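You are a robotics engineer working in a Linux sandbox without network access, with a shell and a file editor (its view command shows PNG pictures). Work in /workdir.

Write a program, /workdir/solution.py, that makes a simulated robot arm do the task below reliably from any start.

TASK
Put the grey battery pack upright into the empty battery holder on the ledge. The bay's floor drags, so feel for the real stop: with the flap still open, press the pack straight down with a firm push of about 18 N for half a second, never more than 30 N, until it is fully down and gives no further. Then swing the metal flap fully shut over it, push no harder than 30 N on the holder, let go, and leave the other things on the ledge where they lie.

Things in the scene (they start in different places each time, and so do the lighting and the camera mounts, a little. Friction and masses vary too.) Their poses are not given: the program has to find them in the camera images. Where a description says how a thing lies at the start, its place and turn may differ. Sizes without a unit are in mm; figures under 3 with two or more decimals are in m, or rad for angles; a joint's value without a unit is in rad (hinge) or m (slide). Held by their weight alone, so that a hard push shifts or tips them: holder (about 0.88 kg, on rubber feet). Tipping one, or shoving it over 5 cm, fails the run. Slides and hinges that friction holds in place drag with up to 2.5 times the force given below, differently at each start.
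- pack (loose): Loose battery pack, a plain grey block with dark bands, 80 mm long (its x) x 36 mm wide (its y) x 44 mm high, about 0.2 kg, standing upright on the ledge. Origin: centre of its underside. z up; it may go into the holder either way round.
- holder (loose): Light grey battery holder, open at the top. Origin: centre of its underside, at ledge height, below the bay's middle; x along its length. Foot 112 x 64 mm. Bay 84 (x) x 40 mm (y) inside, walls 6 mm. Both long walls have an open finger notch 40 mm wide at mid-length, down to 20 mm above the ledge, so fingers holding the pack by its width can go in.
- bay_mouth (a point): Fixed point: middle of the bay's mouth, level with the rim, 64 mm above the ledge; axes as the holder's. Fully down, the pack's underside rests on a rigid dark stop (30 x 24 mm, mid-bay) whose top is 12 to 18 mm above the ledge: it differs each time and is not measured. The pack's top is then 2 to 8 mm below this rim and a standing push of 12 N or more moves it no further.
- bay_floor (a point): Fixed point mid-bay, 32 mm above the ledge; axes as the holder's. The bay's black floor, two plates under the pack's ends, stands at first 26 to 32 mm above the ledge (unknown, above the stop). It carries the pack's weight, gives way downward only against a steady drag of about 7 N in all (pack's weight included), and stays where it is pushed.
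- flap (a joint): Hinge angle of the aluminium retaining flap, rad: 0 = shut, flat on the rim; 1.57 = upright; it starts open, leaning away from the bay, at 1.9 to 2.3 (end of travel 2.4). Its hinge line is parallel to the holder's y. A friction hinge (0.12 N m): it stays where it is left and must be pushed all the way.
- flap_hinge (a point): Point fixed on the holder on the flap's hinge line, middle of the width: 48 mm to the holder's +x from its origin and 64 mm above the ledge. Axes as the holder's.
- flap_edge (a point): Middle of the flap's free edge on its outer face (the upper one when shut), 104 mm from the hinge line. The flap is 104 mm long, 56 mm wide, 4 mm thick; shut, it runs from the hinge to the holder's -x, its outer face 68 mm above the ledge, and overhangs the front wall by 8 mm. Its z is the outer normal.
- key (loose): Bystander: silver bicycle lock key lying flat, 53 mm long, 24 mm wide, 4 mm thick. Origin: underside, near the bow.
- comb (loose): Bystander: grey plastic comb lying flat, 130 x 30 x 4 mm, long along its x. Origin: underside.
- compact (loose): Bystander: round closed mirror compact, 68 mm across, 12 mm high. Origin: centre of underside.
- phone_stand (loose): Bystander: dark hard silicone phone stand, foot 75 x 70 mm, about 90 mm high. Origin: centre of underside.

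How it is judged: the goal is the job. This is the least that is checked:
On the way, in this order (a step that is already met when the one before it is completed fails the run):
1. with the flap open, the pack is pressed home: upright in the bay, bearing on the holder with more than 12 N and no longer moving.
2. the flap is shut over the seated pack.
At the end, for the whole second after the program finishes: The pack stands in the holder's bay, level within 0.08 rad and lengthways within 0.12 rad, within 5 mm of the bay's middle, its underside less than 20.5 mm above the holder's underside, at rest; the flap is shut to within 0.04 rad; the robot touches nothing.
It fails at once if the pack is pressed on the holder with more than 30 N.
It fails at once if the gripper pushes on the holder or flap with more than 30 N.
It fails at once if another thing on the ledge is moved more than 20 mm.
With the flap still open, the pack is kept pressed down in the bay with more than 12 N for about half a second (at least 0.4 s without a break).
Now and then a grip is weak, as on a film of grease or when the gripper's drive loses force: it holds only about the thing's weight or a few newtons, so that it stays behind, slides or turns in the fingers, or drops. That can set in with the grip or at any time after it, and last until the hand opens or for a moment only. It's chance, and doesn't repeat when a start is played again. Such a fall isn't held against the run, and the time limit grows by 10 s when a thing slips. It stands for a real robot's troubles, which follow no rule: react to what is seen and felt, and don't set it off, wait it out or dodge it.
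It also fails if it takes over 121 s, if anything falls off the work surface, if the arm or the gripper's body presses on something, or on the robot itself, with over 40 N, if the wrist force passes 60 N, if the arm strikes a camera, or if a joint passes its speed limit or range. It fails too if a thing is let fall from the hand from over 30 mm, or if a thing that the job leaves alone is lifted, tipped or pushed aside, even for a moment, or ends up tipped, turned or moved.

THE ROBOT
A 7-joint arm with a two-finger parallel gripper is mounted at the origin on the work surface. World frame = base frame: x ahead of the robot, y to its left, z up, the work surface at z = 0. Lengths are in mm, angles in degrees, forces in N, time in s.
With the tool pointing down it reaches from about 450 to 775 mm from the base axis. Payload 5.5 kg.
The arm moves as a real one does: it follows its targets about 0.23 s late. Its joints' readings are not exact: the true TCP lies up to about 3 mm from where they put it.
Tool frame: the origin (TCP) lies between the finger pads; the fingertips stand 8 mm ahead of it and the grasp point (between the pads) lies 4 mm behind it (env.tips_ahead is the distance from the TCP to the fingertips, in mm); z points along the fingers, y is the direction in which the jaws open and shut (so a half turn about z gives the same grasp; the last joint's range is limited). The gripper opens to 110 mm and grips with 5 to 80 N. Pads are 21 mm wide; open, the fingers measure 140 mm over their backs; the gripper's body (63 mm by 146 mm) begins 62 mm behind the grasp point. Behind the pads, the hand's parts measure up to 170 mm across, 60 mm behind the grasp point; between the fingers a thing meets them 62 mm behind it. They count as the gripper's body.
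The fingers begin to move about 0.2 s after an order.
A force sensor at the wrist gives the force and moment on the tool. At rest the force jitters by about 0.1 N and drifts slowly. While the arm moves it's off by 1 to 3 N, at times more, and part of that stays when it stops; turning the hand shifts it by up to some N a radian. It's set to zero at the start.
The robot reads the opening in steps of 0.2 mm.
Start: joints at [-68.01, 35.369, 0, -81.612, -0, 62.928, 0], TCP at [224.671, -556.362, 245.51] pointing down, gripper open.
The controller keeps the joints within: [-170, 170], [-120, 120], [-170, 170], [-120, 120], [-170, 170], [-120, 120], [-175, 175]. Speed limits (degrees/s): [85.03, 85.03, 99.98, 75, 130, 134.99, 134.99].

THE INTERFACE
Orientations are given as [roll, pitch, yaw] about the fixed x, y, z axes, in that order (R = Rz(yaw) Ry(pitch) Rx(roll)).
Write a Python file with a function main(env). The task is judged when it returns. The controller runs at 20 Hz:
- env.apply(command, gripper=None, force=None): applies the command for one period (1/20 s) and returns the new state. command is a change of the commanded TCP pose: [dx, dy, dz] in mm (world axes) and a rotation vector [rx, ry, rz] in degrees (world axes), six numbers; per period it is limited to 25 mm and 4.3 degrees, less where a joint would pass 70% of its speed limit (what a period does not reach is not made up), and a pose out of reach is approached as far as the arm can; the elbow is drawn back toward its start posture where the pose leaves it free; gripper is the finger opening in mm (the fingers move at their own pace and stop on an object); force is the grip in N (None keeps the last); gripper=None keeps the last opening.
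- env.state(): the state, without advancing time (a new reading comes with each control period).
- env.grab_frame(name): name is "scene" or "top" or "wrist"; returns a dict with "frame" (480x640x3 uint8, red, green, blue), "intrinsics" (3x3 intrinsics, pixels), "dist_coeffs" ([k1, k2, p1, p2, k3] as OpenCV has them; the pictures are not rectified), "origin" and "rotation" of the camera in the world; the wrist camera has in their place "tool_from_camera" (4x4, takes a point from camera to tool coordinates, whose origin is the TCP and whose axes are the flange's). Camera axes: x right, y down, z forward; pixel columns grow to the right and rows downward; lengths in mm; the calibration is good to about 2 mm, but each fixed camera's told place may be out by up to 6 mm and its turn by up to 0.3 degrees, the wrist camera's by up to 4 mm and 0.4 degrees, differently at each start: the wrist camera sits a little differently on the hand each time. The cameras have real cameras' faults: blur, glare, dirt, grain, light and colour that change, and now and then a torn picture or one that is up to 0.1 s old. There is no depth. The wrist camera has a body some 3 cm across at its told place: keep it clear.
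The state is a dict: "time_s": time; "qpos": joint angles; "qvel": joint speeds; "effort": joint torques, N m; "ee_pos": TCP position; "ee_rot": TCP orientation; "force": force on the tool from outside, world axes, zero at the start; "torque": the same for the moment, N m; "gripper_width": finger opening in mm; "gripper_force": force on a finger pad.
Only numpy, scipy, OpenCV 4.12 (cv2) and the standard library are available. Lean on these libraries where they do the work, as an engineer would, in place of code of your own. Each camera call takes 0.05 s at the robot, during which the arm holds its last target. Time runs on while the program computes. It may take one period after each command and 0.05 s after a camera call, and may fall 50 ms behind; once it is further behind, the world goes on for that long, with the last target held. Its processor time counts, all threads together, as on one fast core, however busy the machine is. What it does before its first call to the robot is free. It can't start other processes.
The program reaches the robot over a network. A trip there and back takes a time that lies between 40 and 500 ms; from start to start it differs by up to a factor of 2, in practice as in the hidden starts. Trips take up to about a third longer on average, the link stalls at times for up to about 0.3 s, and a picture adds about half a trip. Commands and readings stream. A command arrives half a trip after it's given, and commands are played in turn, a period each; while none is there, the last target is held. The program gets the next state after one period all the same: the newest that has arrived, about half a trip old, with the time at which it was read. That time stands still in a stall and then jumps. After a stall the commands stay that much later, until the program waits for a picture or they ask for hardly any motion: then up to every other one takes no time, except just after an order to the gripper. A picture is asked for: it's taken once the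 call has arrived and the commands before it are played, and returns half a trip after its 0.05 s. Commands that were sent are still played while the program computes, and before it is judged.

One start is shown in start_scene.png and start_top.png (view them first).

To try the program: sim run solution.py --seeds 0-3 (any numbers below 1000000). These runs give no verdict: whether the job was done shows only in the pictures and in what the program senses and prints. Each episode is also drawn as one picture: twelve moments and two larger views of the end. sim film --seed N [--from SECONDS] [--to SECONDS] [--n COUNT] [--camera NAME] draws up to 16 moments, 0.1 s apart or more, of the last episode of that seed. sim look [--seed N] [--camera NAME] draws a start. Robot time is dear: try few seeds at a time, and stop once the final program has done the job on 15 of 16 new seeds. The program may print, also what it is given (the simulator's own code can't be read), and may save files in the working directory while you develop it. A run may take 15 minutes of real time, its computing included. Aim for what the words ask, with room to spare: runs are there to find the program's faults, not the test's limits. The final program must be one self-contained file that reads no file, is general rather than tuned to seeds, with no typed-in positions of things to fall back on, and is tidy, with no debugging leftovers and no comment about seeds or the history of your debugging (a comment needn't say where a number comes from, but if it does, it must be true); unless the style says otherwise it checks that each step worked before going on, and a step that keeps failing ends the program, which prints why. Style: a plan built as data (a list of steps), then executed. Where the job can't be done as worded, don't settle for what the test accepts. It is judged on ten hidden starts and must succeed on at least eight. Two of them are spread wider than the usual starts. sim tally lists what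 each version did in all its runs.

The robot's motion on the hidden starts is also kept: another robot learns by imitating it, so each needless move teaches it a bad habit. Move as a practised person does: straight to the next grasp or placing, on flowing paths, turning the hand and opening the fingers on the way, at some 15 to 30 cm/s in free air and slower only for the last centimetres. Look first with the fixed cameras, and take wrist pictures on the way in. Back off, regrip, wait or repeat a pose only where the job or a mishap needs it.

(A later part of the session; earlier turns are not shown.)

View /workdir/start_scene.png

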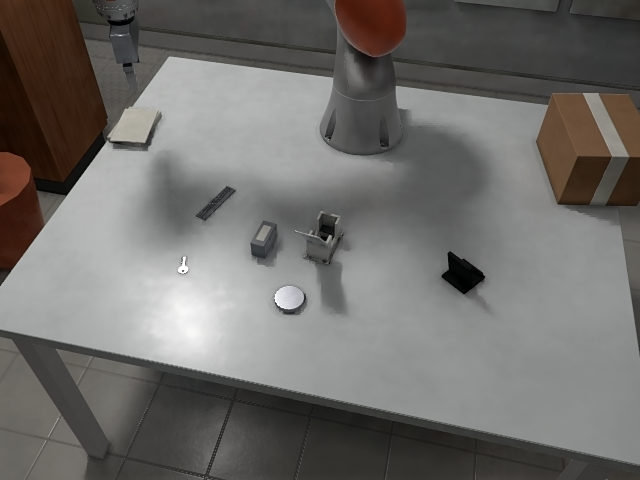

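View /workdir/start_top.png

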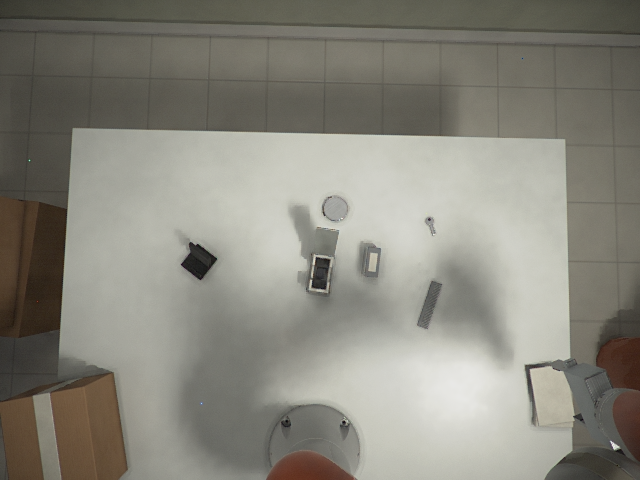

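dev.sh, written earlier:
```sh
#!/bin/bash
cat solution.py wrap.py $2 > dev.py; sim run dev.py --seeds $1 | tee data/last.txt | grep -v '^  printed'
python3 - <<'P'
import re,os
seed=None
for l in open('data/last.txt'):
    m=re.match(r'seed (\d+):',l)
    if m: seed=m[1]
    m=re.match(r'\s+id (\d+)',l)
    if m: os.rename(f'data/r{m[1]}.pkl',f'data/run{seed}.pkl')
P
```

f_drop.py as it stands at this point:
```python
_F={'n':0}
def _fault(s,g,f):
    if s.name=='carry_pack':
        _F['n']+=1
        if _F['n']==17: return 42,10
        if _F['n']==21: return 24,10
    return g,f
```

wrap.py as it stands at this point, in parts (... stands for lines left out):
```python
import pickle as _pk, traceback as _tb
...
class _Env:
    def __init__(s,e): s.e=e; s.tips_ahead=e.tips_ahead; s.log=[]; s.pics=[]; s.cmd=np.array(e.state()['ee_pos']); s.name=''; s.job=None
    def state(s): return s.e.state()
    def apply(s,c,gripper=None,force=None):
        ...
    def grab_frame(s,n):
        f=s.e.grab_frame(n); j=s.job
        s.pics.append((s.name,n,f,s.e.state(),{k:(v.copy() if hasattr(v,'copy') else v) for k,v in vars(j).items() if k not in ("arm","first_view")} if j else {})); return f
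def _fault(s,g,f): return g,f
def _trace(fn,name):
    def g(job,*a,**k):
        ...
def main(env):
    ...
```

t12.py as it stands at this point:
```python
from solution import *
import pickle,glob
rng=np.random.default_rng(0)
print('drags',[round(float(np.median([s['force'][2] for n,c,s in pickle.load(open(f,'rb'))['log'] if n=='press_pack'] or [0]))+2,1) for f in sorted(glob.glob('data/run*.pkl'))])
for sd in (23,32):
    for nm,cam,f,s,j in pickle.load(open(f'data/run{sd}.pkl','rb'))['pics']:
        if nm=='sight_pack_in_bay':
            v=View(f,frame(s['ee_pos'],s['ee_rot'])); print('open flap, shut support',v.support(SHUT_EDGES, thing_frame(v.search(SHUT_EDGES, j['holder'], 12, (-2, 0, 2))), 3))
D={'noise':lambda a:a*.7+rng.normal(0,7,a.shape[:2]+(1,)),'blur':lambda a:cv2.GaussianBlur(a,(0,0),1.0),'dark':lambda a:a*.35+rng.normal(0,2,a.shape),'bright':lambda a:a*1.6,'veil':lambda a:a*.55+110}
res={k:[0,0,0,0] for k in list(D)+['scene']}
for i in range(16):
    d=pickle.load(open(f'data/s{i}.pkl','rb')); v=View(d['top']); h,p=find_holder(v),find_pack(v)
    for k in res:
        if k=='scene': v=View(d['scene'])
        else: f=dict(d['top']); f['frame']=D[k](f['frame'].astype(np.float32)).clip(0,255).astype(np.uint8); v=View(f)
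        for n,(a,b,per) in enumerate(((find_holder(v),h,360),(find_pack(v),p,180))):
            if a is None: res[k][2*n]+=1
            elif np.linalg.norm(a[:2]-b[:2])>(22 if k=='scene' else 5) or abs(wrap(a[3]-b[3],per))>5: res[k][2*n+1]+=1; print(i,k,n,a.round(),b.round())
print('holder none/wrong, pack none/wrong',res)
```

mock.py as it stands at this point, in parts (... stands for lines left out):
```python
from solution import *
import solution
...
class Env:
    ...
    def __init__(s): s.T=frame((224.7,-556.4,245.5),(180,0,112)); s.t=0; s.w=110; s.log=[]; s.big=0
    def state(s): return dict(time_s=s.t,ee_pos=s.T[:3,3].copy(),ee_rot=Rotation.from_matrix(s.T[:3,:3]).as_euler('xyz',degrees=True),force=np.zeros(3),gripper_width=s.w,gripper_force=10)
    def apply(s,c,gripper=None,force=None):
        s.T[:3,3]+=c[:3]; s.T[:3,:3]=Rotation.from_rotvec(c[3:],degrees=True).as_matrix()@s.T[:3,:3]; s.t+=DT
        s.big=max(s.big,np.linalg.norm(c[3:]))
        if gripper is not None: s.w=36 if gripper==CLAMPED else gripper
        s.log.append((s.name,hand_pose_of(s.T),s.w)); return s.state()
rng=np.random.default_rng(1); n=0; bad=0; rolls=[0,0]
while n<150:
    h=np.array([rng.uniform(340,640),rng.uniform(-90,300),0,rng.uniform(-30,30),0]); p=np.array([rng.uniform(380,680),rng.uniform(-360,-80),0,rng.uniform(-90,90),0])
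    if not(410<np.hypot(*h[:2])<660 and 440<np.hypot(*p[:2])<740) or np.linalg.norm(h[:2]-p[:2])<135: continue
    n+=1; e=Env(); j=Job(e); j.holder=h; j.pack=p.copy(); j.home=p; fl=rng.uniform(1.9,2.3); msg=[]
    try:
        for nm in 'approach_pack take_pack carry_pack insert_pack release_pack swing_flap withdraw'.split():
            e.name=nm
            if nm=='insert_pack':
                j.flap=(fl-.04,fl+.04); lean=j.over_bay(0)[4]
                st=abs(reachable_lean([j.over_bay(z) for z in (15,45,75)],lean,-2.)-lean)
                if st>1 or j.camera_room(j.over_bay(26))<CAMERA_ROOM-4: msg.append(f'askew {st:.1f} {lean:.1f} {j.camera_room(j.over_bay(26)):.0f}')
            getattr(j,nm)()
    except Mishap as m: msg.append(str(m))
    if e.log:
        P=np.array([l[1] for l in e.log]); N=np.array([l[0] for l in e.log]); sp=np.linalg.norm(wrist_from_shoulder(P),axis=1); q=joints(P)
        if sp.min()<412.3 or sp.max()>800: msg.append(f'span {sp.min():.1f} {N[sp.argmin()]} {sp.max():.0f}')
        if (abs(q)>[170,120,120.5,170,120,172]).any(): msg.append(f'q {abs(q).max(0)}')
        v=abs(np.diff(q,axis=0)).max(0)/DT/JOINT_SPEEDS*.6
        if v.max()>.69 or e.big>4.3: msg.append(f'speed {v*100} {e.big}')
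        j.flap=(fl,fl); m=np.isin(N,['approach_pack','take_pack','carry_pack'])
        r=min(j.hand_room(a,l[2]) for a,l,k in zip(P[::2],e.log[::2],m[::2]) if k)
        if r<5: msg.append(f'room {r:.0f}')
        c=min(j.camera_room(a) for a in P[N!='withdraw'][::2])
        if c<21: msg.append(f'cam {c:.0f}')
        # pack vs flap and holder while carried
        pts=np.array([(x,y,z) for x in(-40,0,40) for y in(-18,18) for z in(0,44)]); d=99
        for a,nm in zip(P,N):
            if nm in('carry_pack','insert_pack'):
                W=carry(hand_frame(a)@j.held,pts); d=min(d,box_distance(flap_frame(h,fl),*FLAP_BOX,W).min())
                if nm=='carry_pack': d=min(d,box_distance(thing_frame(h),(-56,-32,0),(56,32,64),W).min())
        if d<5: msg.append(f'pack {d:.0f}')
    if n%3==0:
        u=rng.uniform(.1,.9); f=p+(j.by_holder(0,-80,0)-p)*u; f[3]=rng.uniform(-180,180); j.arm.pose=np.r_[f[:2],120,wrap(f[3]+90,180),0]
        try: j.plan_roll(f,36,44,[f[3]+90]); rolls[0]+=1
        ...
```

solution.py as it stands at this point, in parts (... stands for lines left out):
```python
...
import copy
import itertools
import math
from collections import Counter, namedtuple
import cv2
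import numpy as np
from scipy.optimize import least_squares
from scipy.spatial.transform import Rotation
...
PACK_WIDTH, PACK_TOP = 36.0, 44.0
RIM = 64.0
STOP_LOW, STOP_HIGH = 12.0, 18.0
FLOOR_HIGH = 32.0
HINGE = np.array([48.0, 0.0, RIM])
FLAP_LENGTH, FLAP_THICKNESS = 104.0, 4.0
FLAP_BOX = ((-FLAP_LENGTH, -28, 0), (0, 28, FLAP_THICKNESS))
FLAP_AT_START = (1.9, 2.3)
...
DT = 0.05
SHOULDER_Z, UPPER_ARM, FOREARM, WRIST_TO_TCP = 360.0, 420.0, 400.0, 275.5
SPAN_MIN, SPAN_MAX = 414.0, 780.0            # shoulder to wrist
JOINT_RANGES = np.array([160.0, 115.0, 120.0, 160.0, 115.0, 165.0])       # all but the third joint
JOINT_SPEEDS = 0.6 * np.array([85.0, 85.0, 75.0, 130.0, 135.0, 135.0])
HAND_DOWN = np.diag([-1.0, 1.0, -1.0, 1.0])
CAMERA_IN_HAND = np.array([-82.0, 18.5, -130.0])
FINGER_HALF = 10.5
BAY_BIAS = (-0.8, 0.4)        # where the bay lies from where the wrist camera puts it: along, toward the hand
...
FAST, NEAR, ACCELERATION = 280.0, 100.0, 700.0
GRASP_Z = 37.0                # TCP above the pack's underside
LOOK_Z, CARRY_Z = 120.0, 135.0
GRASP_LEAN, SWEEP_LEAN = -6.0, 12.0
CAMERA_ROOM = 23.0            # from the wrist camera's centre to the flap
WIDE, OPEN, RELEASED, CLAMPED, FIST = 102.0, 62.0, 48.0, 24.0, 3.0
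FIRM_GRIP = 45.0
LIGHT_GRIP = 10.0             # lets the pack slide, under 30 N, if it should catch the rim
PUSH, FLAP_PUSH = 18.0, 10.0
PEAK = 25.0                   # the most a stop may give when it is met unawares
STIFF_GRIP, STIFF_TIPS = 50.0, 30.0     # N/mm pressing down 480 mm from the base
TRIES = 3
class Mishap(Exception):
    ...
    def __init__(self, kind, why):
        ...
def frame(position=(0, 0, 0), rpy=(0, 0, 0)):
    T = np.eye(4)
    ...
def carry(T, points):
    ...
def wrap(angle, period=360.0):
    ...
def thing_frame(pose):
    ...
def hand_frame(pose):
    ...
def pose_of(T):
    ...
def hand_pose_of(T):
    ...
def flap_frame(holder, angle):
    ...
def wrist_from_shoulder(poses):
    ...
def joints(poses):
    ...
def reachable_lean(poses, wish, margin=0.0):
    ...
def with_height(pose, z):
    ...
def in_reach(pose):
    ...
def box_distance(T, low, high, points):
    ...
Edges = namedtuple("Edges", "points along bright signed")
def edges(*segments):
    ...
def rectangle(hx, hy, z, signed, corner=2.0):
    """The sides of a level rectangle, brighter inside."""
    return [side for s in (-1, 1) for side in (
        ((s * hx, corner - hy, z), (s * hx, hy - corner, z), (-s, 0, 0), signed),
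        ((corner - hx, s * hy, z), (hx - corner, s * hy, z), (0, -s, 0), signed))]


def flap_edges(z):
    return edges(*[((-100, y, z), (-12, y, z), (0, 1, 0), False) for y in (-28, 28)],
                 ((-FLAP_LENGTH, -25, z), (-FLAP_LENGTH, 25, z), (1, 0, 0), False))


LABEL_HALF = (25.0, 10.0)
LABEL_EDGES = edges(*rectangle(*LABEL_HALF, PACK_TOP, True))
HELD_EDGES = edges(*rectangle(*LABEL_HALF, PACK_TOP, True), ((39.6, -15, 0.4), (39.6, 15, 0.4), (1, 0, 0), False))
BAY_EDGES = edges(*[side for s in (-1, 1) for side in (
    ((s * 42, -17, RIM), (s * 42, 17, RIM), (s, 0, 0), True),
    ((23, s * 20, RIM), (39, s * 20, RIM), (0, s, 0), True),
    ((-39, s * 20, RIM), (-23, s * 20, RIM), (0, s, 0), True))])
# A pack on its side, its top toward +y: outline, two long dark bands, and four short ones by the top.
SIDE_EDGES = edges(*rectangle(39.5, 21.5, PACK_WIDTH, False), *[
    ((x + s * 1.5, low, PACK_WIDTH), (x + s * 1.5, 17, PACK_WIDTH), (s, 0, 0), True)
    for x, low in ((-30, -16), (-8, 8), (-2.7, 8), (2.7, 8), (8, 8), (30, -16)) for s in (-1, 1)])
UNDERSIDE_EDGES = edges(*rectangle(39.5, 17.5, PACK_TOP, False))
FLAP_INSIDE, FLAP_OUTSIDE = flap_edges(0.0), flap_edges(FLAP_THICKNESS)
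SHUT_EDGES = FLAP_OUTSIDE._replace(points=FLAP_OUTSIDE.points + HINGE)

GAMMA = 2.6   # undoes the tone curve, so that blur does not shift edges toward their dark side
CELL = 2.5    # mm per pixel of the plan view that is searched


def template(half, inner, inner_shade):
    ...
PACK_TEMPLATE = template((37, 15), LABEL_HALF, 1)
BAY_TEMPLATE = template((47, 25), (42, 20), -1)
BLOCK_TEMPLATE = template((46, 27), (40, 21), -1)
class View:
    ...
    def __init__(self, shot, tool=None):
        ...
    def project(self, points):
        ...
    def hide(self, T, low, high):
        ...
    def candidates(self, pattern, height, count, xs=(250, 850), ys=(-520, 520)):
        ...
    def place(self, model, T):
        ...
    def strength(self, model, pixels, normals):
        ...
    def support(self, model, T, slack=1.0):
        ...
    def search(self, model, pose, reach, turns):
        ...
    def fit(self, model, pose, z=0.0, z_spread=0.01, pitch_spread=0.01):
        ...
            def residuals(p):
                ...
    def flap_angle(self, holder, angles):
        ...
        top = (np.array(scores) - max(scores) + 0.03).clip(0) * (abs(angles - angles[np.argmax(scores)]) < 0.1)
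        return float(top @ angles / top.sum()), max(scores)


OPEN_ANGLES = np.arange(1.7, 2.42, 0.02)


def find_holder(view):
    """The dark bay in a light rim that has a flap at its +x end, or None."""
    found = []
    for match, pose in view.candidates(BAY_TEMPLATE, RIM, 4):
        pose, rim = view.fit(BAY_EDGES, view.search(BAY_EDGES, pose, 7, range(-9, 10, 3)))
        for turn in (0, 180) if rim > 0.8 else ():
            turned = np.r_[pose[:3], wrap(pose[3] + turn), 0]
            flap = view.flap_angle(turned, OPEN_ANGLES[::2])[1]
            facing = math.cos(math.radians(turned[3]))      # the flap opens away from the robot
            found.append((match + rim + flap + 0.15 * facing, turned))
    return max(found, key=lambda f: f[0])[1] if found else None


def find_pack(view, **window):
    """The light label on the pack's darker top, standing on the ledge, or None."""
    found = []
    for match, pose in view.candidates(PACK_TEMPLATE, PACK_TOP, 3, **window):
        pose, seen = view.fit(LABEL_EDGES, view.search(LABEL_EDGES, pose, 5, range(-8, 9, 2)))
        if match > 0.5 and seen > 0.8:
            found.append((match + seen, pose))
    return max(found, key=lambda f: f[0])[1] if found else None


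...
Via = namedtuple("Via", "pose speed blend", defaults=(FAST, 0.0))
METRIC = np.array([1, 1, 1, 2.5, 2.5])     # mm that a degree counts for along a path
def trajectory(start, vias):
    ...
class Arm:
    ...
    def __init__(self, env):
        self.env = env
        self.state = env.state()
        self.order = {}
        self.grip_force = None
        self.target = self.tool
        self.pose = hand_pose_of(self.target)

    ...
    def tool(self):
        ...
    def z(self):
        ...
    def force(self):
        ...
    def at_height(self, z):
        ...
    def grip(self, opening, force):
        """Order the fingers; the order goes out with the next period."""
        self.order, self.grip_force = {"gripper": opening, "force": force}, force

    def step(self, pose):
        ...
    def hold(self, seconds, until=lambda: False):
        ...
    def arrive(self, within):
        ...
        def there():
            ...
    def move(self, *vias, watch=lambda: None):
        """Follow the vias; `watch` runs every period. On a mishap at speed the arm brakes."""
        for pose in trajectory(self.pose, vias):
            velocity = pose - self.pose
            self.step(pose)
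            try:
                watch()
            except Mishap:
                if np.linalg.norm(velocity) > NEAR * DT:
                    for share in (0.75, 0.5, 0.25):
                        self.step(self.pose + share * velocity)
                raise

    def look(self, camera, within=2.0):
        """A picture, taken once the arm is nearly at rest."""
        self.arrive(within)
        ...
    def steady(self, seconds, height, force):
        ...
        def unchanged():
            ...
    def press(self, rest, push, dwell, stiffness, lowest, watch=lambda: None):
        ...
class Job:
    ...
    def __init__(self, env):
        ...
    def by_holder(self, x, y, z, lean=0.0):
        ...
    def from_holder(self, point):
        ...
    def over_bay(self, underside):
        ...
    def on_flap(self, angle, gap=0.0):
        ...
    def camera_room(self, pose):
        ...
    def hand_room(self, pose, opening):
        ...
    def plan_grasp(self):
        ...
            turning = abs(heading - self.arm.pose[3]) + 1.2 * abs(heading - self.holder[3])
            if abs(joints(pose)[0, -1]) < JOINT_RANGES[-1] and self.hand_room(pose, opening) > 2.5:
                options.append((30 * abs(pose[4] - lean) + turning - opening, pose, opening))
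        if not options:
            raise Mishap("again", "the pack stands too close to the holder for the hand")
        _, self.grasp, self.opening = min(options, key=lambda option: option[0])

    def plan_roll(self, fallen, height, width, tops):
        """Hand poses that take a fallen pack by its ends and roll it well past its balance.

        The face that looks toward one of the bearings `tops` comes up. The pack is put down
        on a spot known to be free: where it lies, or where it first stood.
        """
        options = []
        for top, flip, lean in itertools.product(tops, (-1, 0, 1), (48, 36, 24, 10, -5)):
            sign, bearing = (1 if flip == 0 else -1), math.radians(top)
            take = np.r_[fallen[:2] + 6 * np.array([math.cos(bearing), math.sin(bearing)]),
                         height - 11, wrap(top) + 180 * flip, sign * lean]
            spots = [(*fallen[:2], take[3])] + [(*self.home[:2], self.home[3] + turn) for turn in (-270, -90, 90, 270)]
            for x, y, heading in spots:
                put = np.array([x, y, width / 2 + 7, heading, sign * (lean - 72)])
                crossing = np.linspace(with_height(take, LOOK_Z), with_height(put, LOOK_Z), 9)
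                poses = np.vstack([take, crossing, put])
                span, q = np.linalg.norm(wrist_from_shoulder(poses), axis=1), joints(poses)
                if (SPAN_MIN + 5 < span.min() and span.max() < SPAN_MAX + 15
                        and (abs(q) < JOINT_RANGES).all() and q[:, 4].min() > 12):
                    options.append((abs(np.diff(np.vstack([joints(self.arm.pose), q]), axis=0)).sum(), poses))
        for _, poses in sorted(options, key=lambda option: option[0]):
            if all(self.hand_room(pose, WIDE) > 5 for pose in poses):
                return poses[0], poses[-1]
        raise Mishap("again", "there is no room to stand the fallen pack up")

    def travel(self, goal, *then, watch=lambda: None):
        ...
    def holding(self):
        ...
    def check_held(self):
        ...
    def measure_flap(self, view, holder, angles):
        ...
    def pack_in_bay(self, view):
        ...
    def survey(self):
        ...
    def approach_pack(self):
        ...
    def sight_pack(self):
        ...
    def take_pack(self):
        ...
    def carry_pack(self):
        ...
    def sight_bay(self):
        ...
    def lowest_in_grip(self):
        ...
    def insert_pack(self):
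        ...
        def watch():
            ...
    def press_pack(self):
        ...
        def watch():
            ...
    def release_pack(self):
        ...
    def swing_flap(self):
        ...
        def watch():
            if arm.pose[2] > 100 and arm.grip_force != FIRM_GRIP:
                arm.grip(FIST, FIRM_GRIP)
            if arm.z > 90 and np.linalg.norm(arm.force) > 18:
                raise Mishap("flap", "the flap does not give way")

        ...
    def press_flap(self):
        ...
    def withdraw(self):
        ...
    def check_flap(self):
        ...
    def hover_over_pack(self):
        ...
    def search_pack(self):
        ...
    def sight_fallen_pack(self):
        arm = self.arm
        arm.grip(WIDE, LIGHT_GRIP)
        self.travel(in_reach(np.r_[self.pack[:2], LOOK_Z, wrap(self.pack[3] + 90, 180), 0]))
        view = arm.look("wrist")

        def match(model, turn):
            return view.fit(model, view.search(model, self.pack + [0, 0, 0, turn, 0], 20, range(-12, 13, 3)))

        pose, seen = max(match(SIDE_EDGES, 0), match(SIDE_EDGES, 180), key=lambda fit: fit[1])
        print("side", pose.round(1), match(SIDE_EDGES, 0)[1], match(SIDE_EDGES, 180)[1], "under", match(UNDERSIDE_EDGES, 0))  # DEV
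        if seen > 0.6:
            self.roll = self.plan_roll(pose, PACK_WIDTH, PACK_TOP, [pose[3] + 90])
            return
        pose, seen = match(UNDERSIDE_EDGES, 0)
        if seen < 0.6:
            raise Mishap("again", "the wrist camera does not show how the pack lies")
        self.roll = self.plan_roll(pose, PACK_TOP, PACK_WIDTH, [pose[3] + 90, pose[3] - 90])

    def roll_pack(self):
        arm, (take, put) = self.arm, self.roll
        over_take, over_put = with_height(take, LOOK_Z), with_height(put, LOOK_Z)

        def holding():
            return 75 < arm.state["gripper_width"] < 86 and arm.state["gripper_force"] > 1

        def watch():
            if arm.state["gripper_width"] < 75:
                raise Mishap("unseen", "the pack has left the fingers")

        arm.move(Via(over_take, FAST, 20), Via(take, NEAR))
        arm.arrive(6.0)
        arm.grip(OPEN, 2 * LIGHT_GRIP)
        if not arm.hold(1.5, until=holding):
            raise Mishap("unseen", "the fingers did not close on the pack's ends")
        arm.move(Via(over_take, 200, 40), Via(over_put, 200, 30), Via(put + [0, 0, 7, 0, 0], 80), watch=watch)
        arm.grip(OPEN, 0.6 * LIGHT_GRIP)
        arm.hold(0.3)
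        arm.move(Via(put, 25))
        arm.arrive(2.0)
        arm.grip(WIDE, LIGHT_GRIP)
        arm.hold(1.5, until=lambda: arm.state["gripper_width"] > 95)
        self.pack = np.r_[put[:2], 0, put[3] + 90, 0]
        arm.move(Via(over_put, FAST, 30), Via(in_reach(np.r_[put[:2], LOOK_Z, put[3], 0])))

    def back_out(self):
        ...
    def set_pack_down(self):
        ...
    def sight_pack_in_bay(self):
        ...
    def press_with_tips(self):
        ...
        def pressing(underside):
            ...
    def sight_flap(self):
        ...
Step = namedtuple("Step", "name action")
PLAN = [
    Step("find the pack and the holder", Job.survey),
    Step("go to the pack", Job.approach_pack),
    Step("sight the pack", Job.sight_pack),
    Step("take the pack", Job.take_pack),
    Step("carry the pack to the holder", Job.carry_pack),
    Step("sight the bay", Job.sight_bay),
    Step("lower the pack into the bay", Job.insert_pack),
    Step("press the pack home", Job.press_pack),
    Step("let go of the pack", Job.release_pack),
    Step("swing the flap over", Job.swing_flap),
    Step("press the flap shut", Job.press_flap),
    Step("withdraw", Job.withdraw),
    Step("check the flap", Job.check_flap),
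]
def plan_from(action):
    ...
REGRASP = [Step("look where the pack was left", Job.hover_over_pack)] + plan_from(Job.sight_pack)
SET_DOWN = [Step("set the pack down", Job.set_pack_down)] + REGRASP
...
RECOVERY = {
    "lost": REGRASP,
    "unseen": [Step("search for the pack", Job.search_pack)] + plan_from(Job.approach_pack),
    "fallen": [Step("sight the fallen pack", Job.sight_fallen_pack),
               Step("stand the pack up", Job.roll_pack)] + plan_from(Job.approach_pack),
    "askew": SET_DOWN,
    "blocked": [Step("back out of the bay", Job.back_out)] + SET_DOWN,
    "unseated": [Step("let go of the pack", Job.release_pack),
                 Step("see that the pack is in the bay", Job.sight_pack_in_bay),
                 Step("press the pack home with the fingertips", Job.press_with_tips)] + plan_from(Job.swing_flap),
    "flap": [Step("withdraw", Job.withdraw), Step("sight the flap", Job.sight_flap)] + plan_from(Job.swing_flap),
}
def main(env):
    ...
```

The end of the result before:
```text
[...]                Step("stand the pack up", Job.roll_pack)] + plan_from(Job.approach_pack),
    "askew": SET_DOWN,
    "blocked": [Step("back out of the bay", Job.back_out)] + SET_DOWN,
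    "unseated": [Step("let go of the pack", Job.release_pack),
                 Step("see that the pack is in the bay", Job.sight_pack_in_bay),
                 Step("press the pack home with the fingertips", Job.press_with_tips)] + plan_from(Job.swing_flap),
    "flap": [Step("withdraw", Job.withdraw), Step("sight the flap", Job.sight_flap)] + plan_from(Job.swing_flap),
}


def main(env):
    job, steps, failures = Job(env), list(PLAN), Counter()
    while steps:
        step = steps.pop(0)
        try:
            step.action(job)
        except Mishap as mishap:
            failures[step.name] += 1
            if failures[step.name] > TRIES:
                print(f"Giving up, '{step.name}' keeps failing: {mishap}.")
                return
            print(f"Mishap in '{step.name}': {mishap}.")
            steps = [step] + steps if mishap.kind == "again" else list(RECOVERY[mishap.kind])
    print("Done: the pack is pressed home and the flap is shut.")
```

```bash
cd /workdir; python3 - <<'E'
s=open('solution.py').read()
def R(a,b):
    global s
    assert s.count(a)==1,a
    s=s.replace(a,b)
R('''`watch` runs every period. On a mishap at speed the arm brakes."""''','''`watch` runs every period.

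        On a mishap a fast move brakes, and a slow descent takes back what the arm has yet to travel.
        """''')
R('''                        self.step(self.pose + share * velocity)
                raise
''','''                        self.step(self.pose + share * velocity)
                elif velocity[2] < 0:
                    for z in np.linspace(self.pose[2], self.z, 4)[1:]:
                        self.step(self.at_height(z))
                raise
''')
R("self.grip_force = None","self.opening = None")
R('self.order, self.grip_force = {"gripper": opening, "force": force}, force','self.order, self.opening = {"gripper": opening, "force": force}, opening')
R('''arm.grip_force != FIRM_GRIP:
                arm.grip(FIST, FIRM_GRIP)''','''arm.opening != FIST:
                arm.grip(FIST, FIRM_GRIP)''')
open('solution.py','w').write(s)
E
sed -i 's/AT=112/AT=84/' f_dropbay.py
cat > f_flap.py <<'E'
_sw=Job.swing_flap; _F={'n':0}
def swing_flap(job):
    _F['n']+=1
    if _F['n']==1:
        a=job.arm; mv=a.move
        def move(*v,watch): 
            mv(*v[:-12],watch=watch); a.hold(.6); del a.move; raise Mishap('flap','forced')
        a.move=move
    return _sw(job)
PLAN[9]=PLAN[9]._replace(action=swing_flap)
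E
F="grep -v -e drawn -e ^....id"; ./dev.sh 34 f_dropbay.py | $F; ./dev.sh 35 f_flap.py | $F; sed -i 's/==17/==21/; s/==21: return 24/==26: return 24/' f_drop.py; ./dev.sh 36-39 f_drop.py | $F
```

```text
seed 34: ran (24.56 s, 0.51 s of it while the program computed)
  peaks (forces smoothed over 0.04 s; joint_speed as a share of its limit): {'wrist_N': 22.28, 'joint_speed': 0.59}
    pack [-0.04, 2.66, 1.29, 0.05, 0.23] 1.0 holder [430.0, 147.8, 0.3, 3.8, -0.0] [-2.2, 1.7, 0.3, -0.4, -0.0] 1.0 flap [2.2 1. ]
    seated: underside 19.84 force [-1.5 -0.6 21.5] room 58 lean -6.0
    flap -1.03 [ 0.2 -0.6 11.8] lean 12.0
    shut 0.99 0.19
    Done: the pack is pressed home and the flap is shut.
    survey@0.0 approach_pack@0.7 sight_pack@2.9 take_pack@3.7 carry_pack@5.9 sight_bay@7.7 insert_pack@8.9 press_pack@11.0 release_pack@13.4 swing_flap@14.0 press_flap@17.3 withdraw@21.6 check_flap@22.3
    {'insert_pack': 5.8, 'press_pack': 22.4, 'release_pack': 19.8, 'swing_flap': 7.1, 'press_flap': 12.8, 'withdraw': 10.5}
1 run
seed 35: ran (28.22 s, 0.55 s of it while the program computed)
  peaks (forces smoothed over 0.04 s; joint_speed as a share of its limit): {'wrist_N': 16.81, 'joint_speed': 0.59}
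    Mishap in 'carry the pack to the holder': the pack has left the fingers.
    pack [-0.95, 0.15, -2.32, 0.23, 0.11] 0.95 holder [516.3, 166.7, -1.6, 12.5, -0.0] [-1.7, 0.4, -1.6, -0.2, -0.0] 1.0 flap [2.03 0.88]
    seated: underside 18.33 force [-3.2 -1.2 17.3] room 40 lean -6.0
    flap -1.2 [ 0.6  0.1 13.6] lean 12.0
    shut 0.91 0.18
    Done: the pack is pressed home and the flap is shut.
    survey@0.0 approach_pack@0.5 sight_pack@2.5 take_pack@3.3 carry_pack@5.1 hover_over_pack@5.9 sight_pack@6.4 take_pack@7.2 carry_pack@9.0 sight_bay@11.4 insert_pack@12.4 press_pack@14.4 release_pack@18.2 swing_flap@18.9 press_flap@22.2 withdraw@25.4 check_flap@26.0
    {'press_pack': 16.9, 'release_pack': 15.9, 'swing_flap': 6.7, 'press_flap': 15.3, 'withdraw': 12.8}
1 run
seed 36: stopped at 21.80 s: the force at the wrist passed 60 N (21.8 s, 1.57 s of it while the program computed)
  peaks (forces smoothed over 0.04 s; joint_speed as a share of its limit): {'wrist_N': 62.13, 'joint_speed': 0.42}
    Mishap in 'carry the pack to the holder': the pack has left the fingers.
    Mishap in 'sight the pack': the wrist camera does not show the pack standing upright.
    Mishap in 'search for the pack': the pack has fallen over.
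    side [ 531.5 -144.5   -0.   157.5   -0. ] 0.38174113676852983 0.4601438303614877 under (array([ 5.31118475e+02, -1.45209384e+02, -2.76977513e-05, -2.04816295e+01,
            2.12460796e-05]), 0.5902763759196559)
    Mishap in 'sight the fallen pack': the wrist camera does not show how the pack lies.
    side [ 531.6 -144.3   -0.   157.5   -0. ] 0.3834170501762584 0.45949315541705715 under (array([ 5.32026170e+02, -1.31374879e+02, -4.45725522e-05, -1.92185775e+01,
            2.74373931e-05]), 0.6175706987342819)
seed 37: stopped at 22.15 s: the force at the wrist passed 60 N (22.15 s, 1.32 s of it while the program computed)
  peaks (forces smoothed over 0.04 s; joint_speed as a share of its limit): {'wrist_N': 65.89, 'joint_speed': 0.52}
    Mishap in 'carry the pack to the holder': the pack has left the fingers.
    Mishap in 'sight the pack': the wrist camera does not show the pack standing upright.
    Mishap in 'search for the pack': the pack has fallen over.
    side [ 399.6 -132.9   -0.   123.6    0. ] 0.5300429914698391 0.5861288776373177 under (array([ 4.00469951e+02, -1.35633650e+02,  1.50263732e-04, -5.62407731e+01,
           -5.33506658e-05]), 0.6702862257780242)
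seed 38: ran (53.83 s, 1.41 s of it while the program computed)
  peaks (forces smoothed over 0.04 s; joint_speed as a share of its limit): {'wrist_N': 20.9, 'joint_speed': 0.64}
    Mishap in 'sight the bay': the pack has left the fingers.
    Mishap in 'sight the pack': the wrist camera does not show the pack standing upright.
    Mishap in 'search for the pack': the pack has fallen over.
    side [507.5 -89.6   0.  178.1  -0. ] 0.7302775786156906 0.8998872996336784 under (array([ 4.95481645e+02, -9.73181727e+01, -5.29714418e-05, -2.15795983e+00,
           -6.28143168e-06]), 0.6343131836712848)
    pack [0.26, 0.34, 1.94, -0.25, 0.44] 1.0 holder [483.9, 61.4, 1.5, 3.0, 0.0] [1.4, 2.0, 1.5, -0.6, 0.0] 0.9 flap [2.14 1.  ]
    seated: underside 16.23 force [-4.8 -0.8 20.7] room 50 lean -6.0
    flap -1.11 [-0.3 -0.1 11. ] lean 12.0
    shut 0.99 0.19
    Done: the pack is pressed home and the flap is shut.
    survey@0.0 approach_pack@0.8 sight_pack@3.1 take_pack@4.1 carry_pack@6.0 sight_bay@7.5 hover_over_pack@8.8 sight_pack@9.2 search_pack@10.0 sight_fallen_pack@13.9 roll_pack@18.1 approach_pack@26.7 sight_pack@28.1 take_pack@29.2 carry_pack@31.2 sight_bay@32.8 insert_pack@34.1 press_pack@36.1 release_pack@42.8 swing_flap@43.4 press_flap@46.7 withdraw@50.7 check_flap@51.3
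    {'take_pack': 6.4, 'roll_pack': 6.7, 'press_pack': 21.3, 'release_pack': 19.5, 'swing_flap': 6.2, 'press_flap': 13.1, 'withdraw': 10.1}
seed 39: ran (4.08 s, 1.04 s of it while the program computed)
  peaks (forces smoothed over 0.04 s; joint_speed as a share of its limit): {'wrist_N': 0.03, 'joint_speed': 0.0}
    Mishap in 'find the pack and the holder': the fixed cameras do not show both the holder and the pack.
    Mishap in 'find the pack and the holder': the fixed cameras do not show both the holder and the pack.
    Mishap in 'find the pack and the holder': the fixed cameras do not show both the holder and the pack.
    Giving up, 'find the pack and the holder' keeps failing: the fixed cameras do not show both the holder and the pack.
    survey@0.0 survey@0.5 survey@1.3 survey@2.0
    {}
4 run
```

```bash
cd /workdir; for s in 36 37; do sim film --seed $s --from 13 --to 18 --n 4 --camera wrist; done; python3 - <<'E'
from solution import *
import pickle
P=pickle.load(open('data/run39.pkl','rb'))['pics']; v=View(P[0][2])
for m,pose in v.candidates(BAY_TEMPLATE,RIM,5):
    p,rim=v.fit(BAY_EDGES,v.search(BAY_EDGES,pose,7,range(-9,10,3))); print(round(m,2),pose,p.round(1),rim,v.flap_angle(p,OPEN_ANGLES))
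print(find_pack(v))
cv2.imwrite('m.png',cv2.resize(P[0][2]['frame'][150:400,130:500,::-1],None,fx=4,fy=4,interpolation=cv2.INTER_CUBIC))
E
ls -t pics | head -3; ls data/run3[67].pkl
```

View /workdir/m.png

```text
picture: /workdir/pics/part_3_36.png
picture: /workdir/pics/part_4_37.png
0.72 [447.5 -97.5   0.   60.    0. ] [ 455.1 -103.7   -0.    47.    -0. ] 0.7332783478554892 (1.7107946194948416, 0.042955371322708755)
0.7 [ 377.5 -330.     0.     0.     0. ] [ 378.1 -331.7   -0.    -7.7    0. ] 0.7139424820762168 (1.9337147527141818, 0.28483768458396297)
0.7 [ 420. -335.    0.  -10.    0.] [ 420.  -335.8   -0.    -5.6    0. ] 0.7329132235181774 (1.7611836819707094, 0.03153365501916639)
0.69 [520.  312.5   0.  -90.    0. ] [518.1 312.7  -0.  -89.3  -0. ] 0.6788633155759949 (1.7640472789912234, 0.30950554067096053)
0.69 [537.5  95.    0.  -10.    0. ] [538.5  96.9  -0.   -5.5   0. ] 0.9869616941601499 (2.253579070899081, 0.9933816091461258)
[ 4.63927302e+02 -1.18701087e+02 -2.30074674e-07  6.90847996e+01
 -6.92467609e-08]
part_4_37.png
part_3_36.png
film_61_38.png
ls: cannot access 'data/run3[67].pkl': No such file or directory
```

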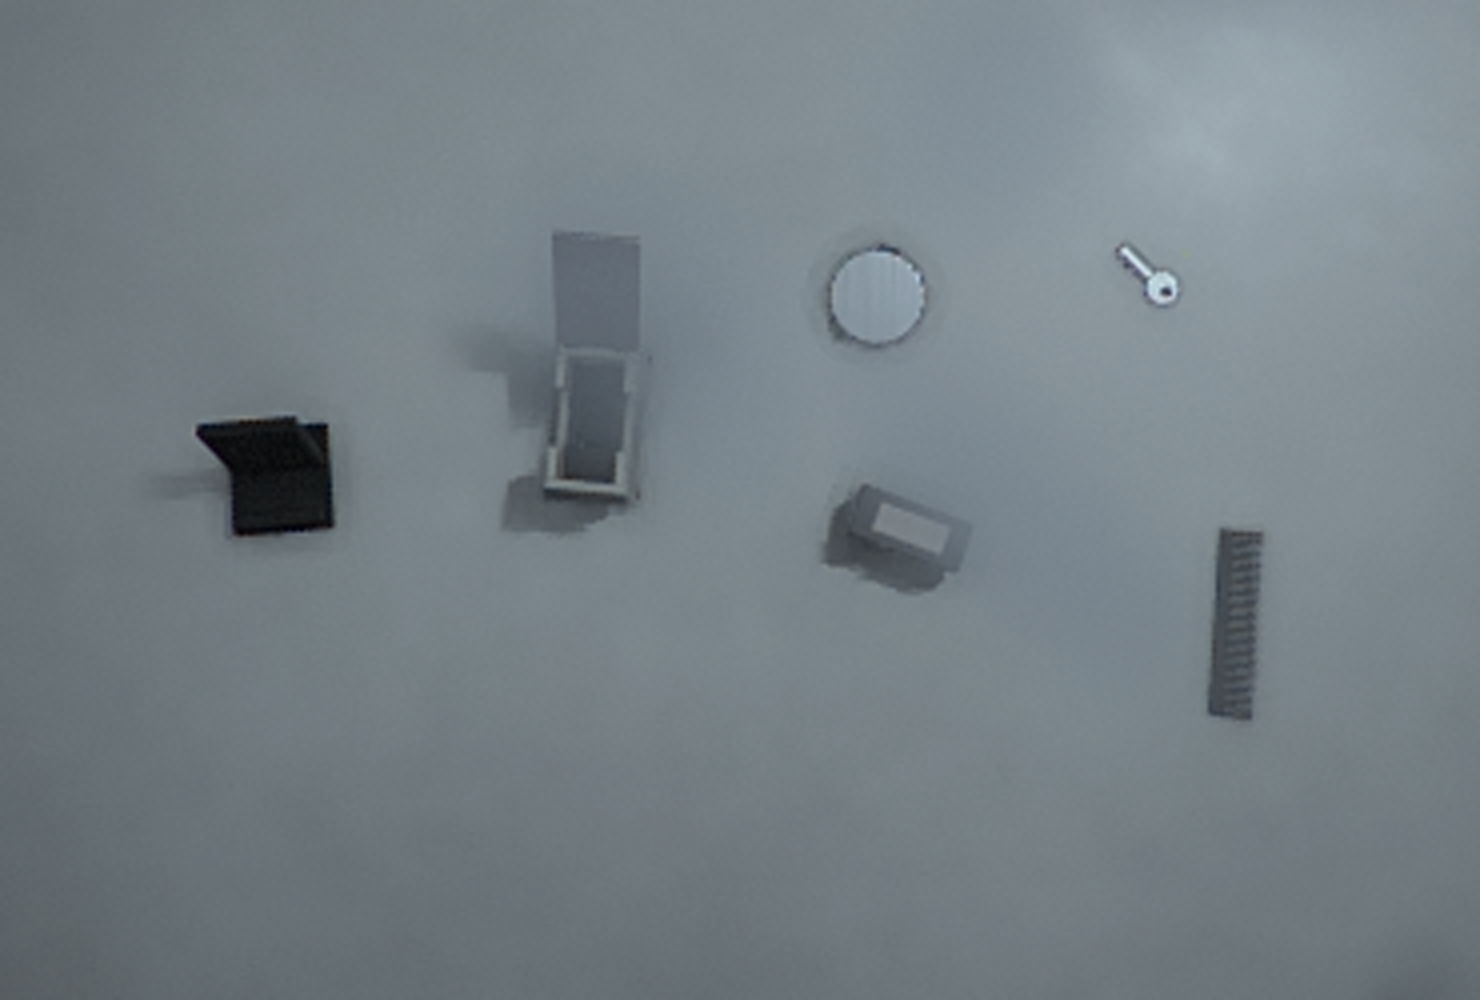

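View /workdir/pics/part_3_36.png

View /workdir/pics/part_4_37.png

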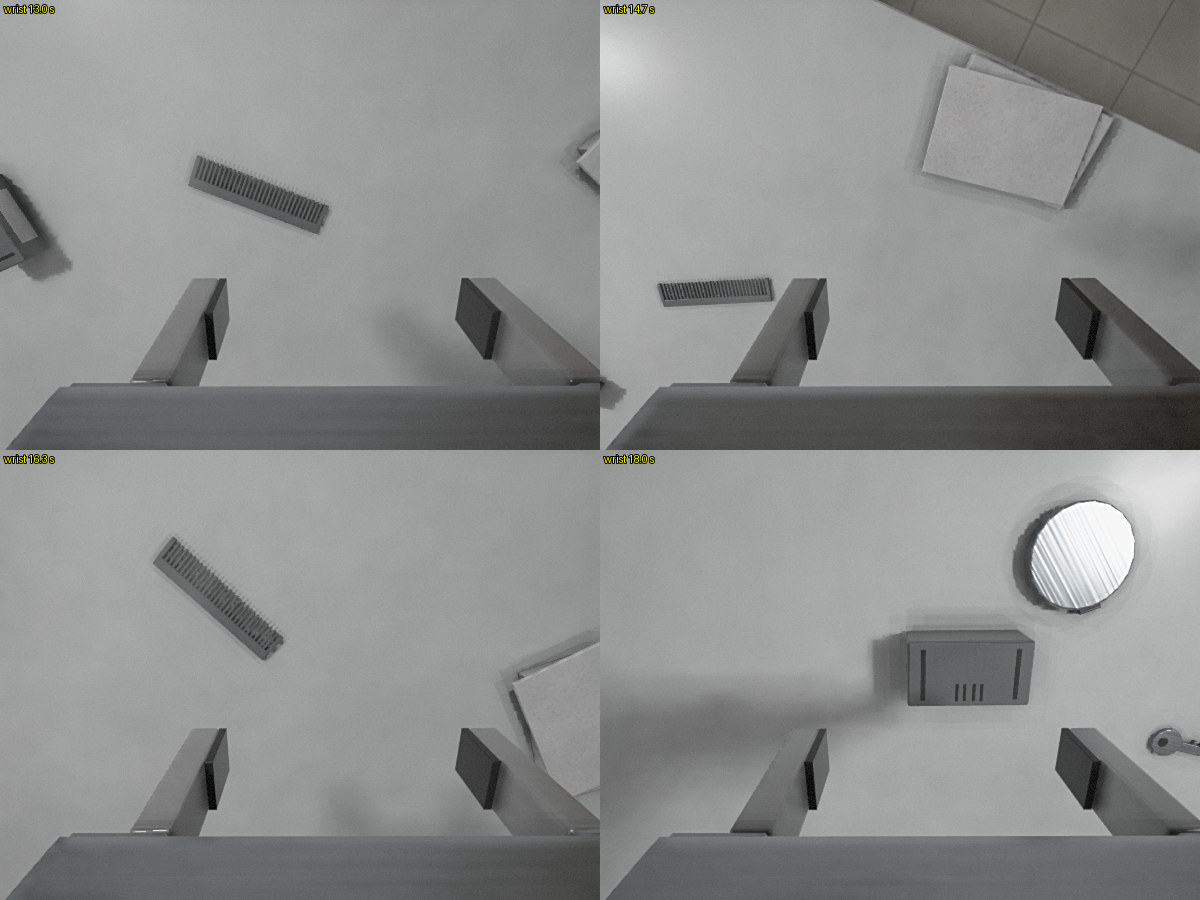

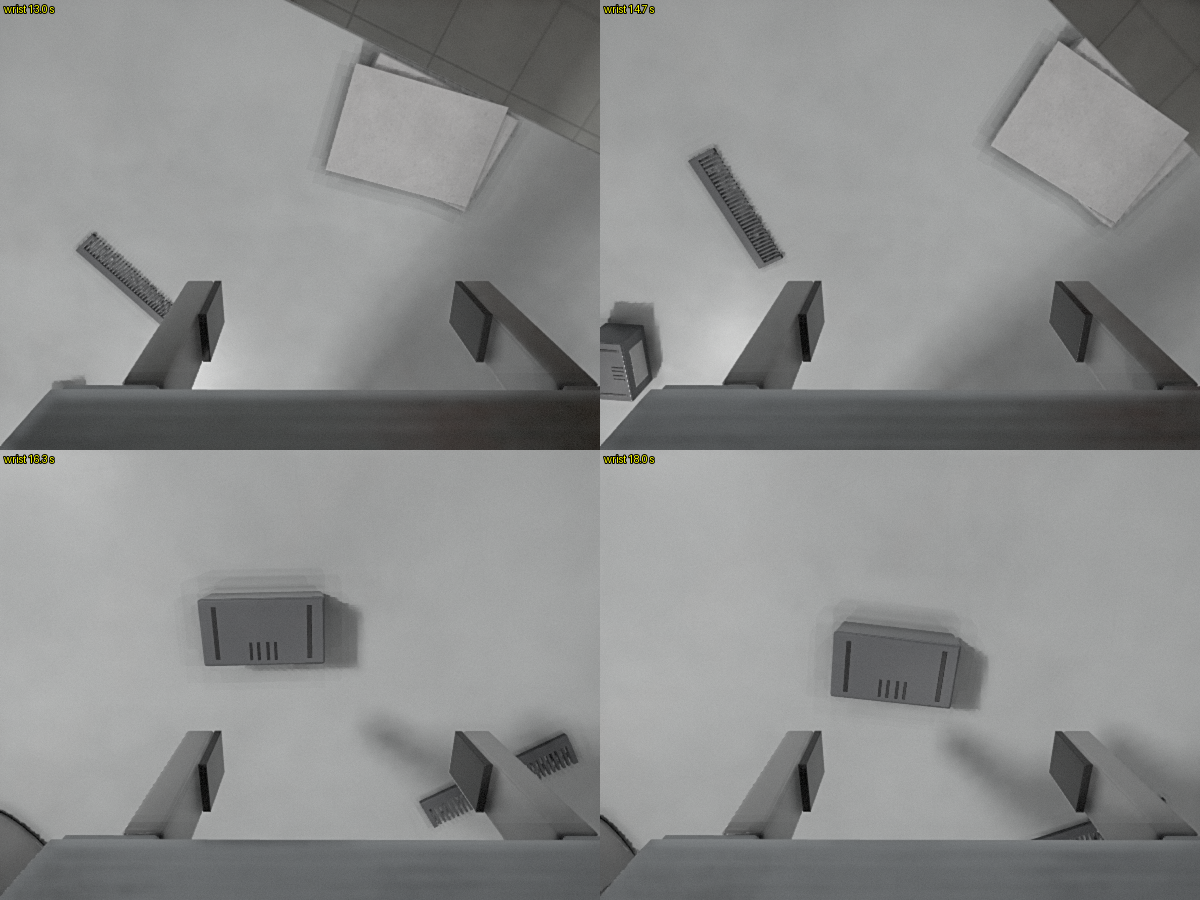

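```bash
cd /workdir; python3 - <<'E'
s=open('solution.py').read()
def R(a,b):
    global s
    assert s.count(a)==1,a
    s=s.replace(a,b)
def between(a,b,new):
    global s
    i=s.index(a); j=s.index(b,i); s=s[:i]+new+s[j:]
between("def find_holder","def find_pack",'''def find_holder(view):
    """The dark bay in a light rim that has a flap at its +x end, or None."""
    best, best_score = None, 0.0
    for _, pose in view.candidates(BAY_TEMPLATE, RIM, 20):
        pose, rim = view.fit(BAY_EDGES, view.search(BAY_EDGES, pose, 7, range(-9, 10, 3)))
        for turn in (0, 180) if rim > 0.78 else ():
            turned = np.r_[pose[:3], wrap(pose[3] + turn), 0]
            flap = view.flap_angle(turned, OPEN_ANGLES[::2])[1]
            facing = math.cos(math.radians(turned[3]))      # the flap opens away from the robot
            score = 2 * rim + flap + 0.15 * facing
            if score > best_score:
                best, best_score = turned, score
        if best_score > 2.6:
            break
    return best


''')
R("view.candidates(PACK_TEMPLATE, PACK_TOP, 3, **window)","view.candidates(PACK_TEMPLATE, PACK_TOP, 4, **window)")
between("# A pack on its side","FLAP_INSIDE, FLAP_OUTSIDE =",'''# A pack on its side, its top toward +y: outline, two long dark bands, and four short ones by the top.
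SIDE_EDGES = edges(*rectangle(39.5, 21.5, PACK_WIDTH, False), *bands((-30, 30), -16, 16))
VENT_EDGES = edges(*bands((-8, -2.7, 2.7, 8), 8, 17))
''')
R('''def flap_edges(z):''','''def bands(centres, low, high):
    """Both edges of dark bands 3 mm wide across the upper face of a pack on its side."""
    return [((x + s * 1.5, low, PACK_WIDTH), (x + s * 1.5, high, PACK_WIDTH), (s, 0, 0), True)
            for x in centres for s in (-1, 1)]


def flap_edges(z):''')
between('''        view = arm.look("wrist")

        def match''',"    def roll_pack",'''        view = arm.look("wrist")
        pose, seen = view.fit(SIDE_EDGES, view.search(SIDE_EDGES, self.pack, 36, range(-18, 19, 2)))
        vents = [view.support(VENT_EDGES, thing_frame(pose + [0, 0, 0, turn, 0]), 1.5) for turn in (0, 180)]
        print("side", self.pack.round(1), pose.round(1), seen, vents)  # DEV
        if seen < 0.7 or abs(vents[0] - vents[1]) < 0.12:
            self.pack = pose
            raise Mishap("again", "the wrist camera does not show the pack lying on its side")
        self.roll = self.plan_roll(pose, pose[3] + (90 if vents[0] > vents[1] else -90))

''')
between("    def plan_roll","            spots =",'''    def plan_roll(self, fallen, top):
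        """Hand poses that take a fallen pack by its ends and roll it well past its balance.

        Its top looks toward the bearing `top`. It is put down on a spot known to be free:
        where it lies, or where it first stood.
        """
        options = []
        for flip, lean in itertools.product((-1, 0, 1), (48, 36, 24, 10, -5)):
            sign, bearing = (1 if flip == 0 else -1), math.radians(top)
            take = np.r_[fallen[:2] + 6 * np.array([math.cos(bearing), math.sin(bearing)]),
                         PACK_WIDTH - 11, wrap(top) + 180 * flip, sign * lean]
''')
R("width / 2 + 7","PACK_TOP / 2 + 7")
open('solution.py','w').write(s)
w=open('wrap.py').read()
w=w.replace("if j else {})); return f","if j else {}))\n        if s.name=='sight_fallen_pack': _pk.dump(s.pics[-1],open(f'data/fallen{int(s.pics[0][2][\"origin\"][0]*1000)}.pkl','wb'))\n        return f")
open('wrap.py','w').write(w)
E
sed -i 's/j.plan_roll(f,36,44,\[f\[3\]+90\])/j.plan_roll(f,f[3]+90)/' mock.py
cat > t16.py <<'E'
from solution import *
import pickle,glob,time
for fn in sorted(glob.glob('data/run*.pkl')):
    P=pickle.load(open(fn,'rb'))['pics']; t=time.process_time(); v=View(P[0][2]); h=find_holder(v); t=time.process_time()-t
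    ref=P[-1][4].get('holder'); print(fn[8:-4],None if ref is None else (h-ref)[[0,1,3]].round().tolist(),round(t,2),end=' | ')
    for nm,cam,f,s,j in P:
        if nm=='sight_fallen_pack':
            view=View(f,frame(s['ee_pos'],s['ee_rot']));t=time.process_time()
            pose, seen = view.fit(SIDE_EDGES, view.search(SIDE_EDGES, j['pack'], 36, range(-18, 19, 2)))
            print('\nSIDE',j['pack'].round(),pose.round(),seen,[view.support(VENT_EDGES, thing_frame(pose + [0, 0, 0, turn, 0]), 1.5) for turn in (0, 180)],time.process_time()-t)
E
python3 t16.py; python3 t12.py | tail -3;  F="grep -v -e drawn -e ^....id"; ./dev.sh 36,37,39 f_drop.py | $F
```

```text
1020 [0.0, 0.0, 0.0] 0.67 | 1021 [0.0, 6.0, 1.0] 0.14 | 1022 [-5.0, -3.0, 0.0] 0.15 | 1023 [0.0, 0.0, 0.0] 0.14 | 1024 [-12.0, 7.0, 2.0] 0.14 | 1025 [-7.0, -4.0, 1.0] 0.15 | 12 [-2.0, -1.0, 0.0] 0.15 | 13 [1.0, 1.0, 0.0] 0.17 | 2 [7.0, -1.0, 0.0] 0.16 | 20 [-5.0, -7.0, 0.0] 0.15 | 21 [2.0, 4.0, 0.0] 0.15 | 22 [-5.0, -3.0, 0.0] 0.14 | 23 [-1.0, -5.0, 1.0] 0.18 | 24 [-6.0, 2.0, 0.0] 0.15 | 25 [-7.0, -4.0, 1.0] 0.16 | 26 [-6.0, 2.0, 0.0] 0.15 | 30 [-5.0, -6.0, 1.0] 0.15 | 31 [-0.0, 0.0, -0.0] 0.15 | 
SIDE [ 500. -188.    0.   20.    0.] [ 490. -196.    0.   17.    0.] 0.9689839915082478 [0.049759638749487044, 0.6168988906787] 0.43703552600000073
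32 [-5.0, 9.0, 0.0] 0.15 | 33 [-13.0, 1.0, 0.0] 0.16 | 34 [-1.0, -7.0, 0.0] 0.15 | 35 [-2.0, -0.0, 0.0] 0.15 | 38 [2.0, 2.0, 0.0] 0.16 | 
SIDE [505. -88.   0.   0.   0.] [508. -90.   0.  -2.   0.] 0.8953999206077997 [0.005136158803134317, 0.9534296741786431] 0.49559970699999933
39 None 0.26 | 40 [-10.0, -5.0, 1.0] 0.15 | 41 [-10.0, 4.0, 1.0] 0.15 | 42 [-1.0, -4.0, 1.0] 0.14 | 43 [-9.0, 0.0, 1.0] 0.14 | 44 [3.0, -2.0, 1.0] 0.14 | 45 [3.0, -5.0, 0.0] 0.14 | 46 [-4.0, -3.0, 1.0] 0.14 | 47 [2.0, 7.0, 1.0] 0.16 | 7 [-3.0, -6.0, 0.0] 0.16 | 3 scene 0 [409.  95.  -0.  90.   0.] [412. 113.  -0.   2.   0.]
11 scene 0 [551. -20.   0.   7.   0.] [548. -24.  -0. -13.   0.]
holder none/wrong, pack none/wrong {'noise': [0, 0, 0, 0], 'blur': [0, 0, 0, 0], 'dark': [0, 0, 0, 0], 'bright': [0, 0, 0, 0], 'veil': [0, 0, 1, 0], 'scene': [7, 2, 0, 0]}
seed 36: ran (57.48 s, 1.7 s of it while the program computed)
  peaks (forces smoothed over 0.04 s; joint_speed as a share of its limit): {'wrist_N': 19.68, 'joint_speed': 0.59}
    Mishap in 'carry the pack to the holder': the pack has left the fingers.
    Mishap in 'sight the pack': the wrist camera does not show the pack standing upright.
    Mishap in 'search for the pack': the pack has fallen over.
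    side [ 520. -145.    0.  -20.    0.] [ 546.4 -146.2   -0.   -24.6    0. ] 0.8085682845960743 [0.041731431605709295, 0.8523544408774235]
    pack [-0.76, -0.38, -1.05, 0.1, -0.11] 1.0 holder [565.1, 181.9, -1.6, -3.1, -0.0] [1.8, 0.6, -1.6, -2.4, -0.0] 1.0 flap [2.02 1.  ]
    seated: underside 14.73 force [-3.8 -0.8 19.4] room 36 lean -6.0
    flap -1.06 [ 1.  -0.2 12. ] lean 12.0
    shut 0.93 0.3
    Done: the pack is pressed home and the flap is shut.
    survey@0.0 approach_pack@0.7 sight_pack@2.7 take_pack@3.9 carry_pack@6.1 hover_over_pack@8.3 sight_pack@9.4 search_pack@10.7 sight_fallen_pack@15.1 roll_pack@19.5 approach_pack@28.3 sight_pack@29.7 take_pack@31.2 carry_pack@33.4 sight_bay@35.6 insert_pack@37.3 press_pack@39.3 release_pack@46.5 swing_flap@47.1 press_flap@50.5 withdraw@54.4 check_flap@55.0
    {'press_pack': 20.0, 'release_pack': 17.9, 'swing_flap': 6.3, 'press_flap': 16.6, 'withdraw': 11.9}
seed 37: ran (21.81 s, 2.27 s of it while the program computed)
  peaks (forces smoothed over 0.04 s; joint_speed as a share of its limit): {'wrist_N': 4.33, 'joint_speed': 0.47}
    Mishap in 'carry the pack to the holder': the pack has left the fingers.
    Mishap in 'sight the pack': the wrist camera does not show the pack standing upright.
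    Mishap in 'search for the pack': the pack has fallen over.
    side [ 395.  -147.5    0.   -50.     0. ] [ 389.7 -123.    -0.   -55.6   -0. ] 0.8952243047285858 [0.025447253816951825, 0.8928636296568939]
    Mishap in 'sight the fallen pack': there is no room to stand the fallen pack up.
    side [ 395.  -147.5    0.   -50.     0. ] [ 389.7 -123.1   -0.   -55.6    0. ] 0.8860514440003948 [0.024581269625499114, 0.8995454033290347]
    Mishap in 'sight the fallen pack': there is no room to stand the fallen pack up.
    side [ 395.  -147.5    0.   -50.     0. ] [ 389.7 -123.    -0.   -55.6    0. ] 0.8860188910062609 [0.013202553879500692, 0.8976731884747444]
    Mishap in 'sight the fallen pack': there is no room to stand the fallen pack up.
    side [ 395.  -147.5    0.   -50.     0. ] [ 389.6 -123.1   -0.   -55.7    0. ] 0.8893459969314206 [0.017421630193669307, 0.8886538946381661]
    Giving up, 'sight the fallen pack' keeps failing: there is no room to stand the fallen pack up.
    survey@0.0 approach_pack@0.6 sight_pack@2.4 take_pack@3.6 carry_pack@5.6 hover_over_pack@7.6 sight_pack@8.7 search_pack@9.7 sight_fallen_pack@13.4 sight_fallen_pack@17.6 sight_fallen_pack@18.7 sight_fallen_pack@19.5
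    {}
seed 39: ran (22.43 s, 3.0 s of it while the program computed)
  peaks (forces smoothed over 0.04 s; joint_speed as a share of its limit): {'wrist_N': 3.08, 'joint_speed': 0.46}
    Mishap in 'carry the pack to the holder': the pack has left the fingers.
    Mishap in 'sight the pack': the wrist camera does not show the pack standing upright.
    Mishap in 'search for the pack': the pack has fallen over.
    side [435.  -72.5   0.  -50.    0. ] [449.4 -84.6  -0.  -54.5  -0. ] 0.9495468208543423 [0.0631882563227045, 0.8009358734218448]
    Mishap in 'sight the fallen pack': there is no room to stand the fallen pack up.
    side [435.  -72.5   0.  -50.    0. ] [449.4 -84.6  -0.  -54.4  -0. ] 0.9543750171264386 [0.059374384596405295, 0.8093269682255693]
    Mishap in 'sight the fallen pack': there is no room to stand the fallen pack up.
    side [435.  -72.5   0.  -50.    0. ] [449.4 -84.6  -0.  -54.3  -0. ] 0.9588838982584593 [0.06706459337625045, 0.7984382481651242]
    Mishap in 'sight the fallen pack': there is no room to stand the fallen pack up.
    side [435.  -72.5   0.  -50.    0. ] [449.4 -84.7  -0.  -54.3  -0. ] 0.9578214267247084 [0.0713295451143419, 0.798075105993515]
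    Giving up, 'sight the fallen pack' keeps failing: there is no room to stand the fallen pack up.
    survey@0.0 approach_pack@0.7 sight_pack@3.0 take_pack@4.0 carry_pack@5.9 hover_over_pack@7.8 sight_pack@8.4 search_pack@9.7 sight_fallen_pack@13.8 sight_fallen_pack@18.1 sight_fallen_pack@19.0 sight_fallen_pack@20.1
    {}
3 run
```

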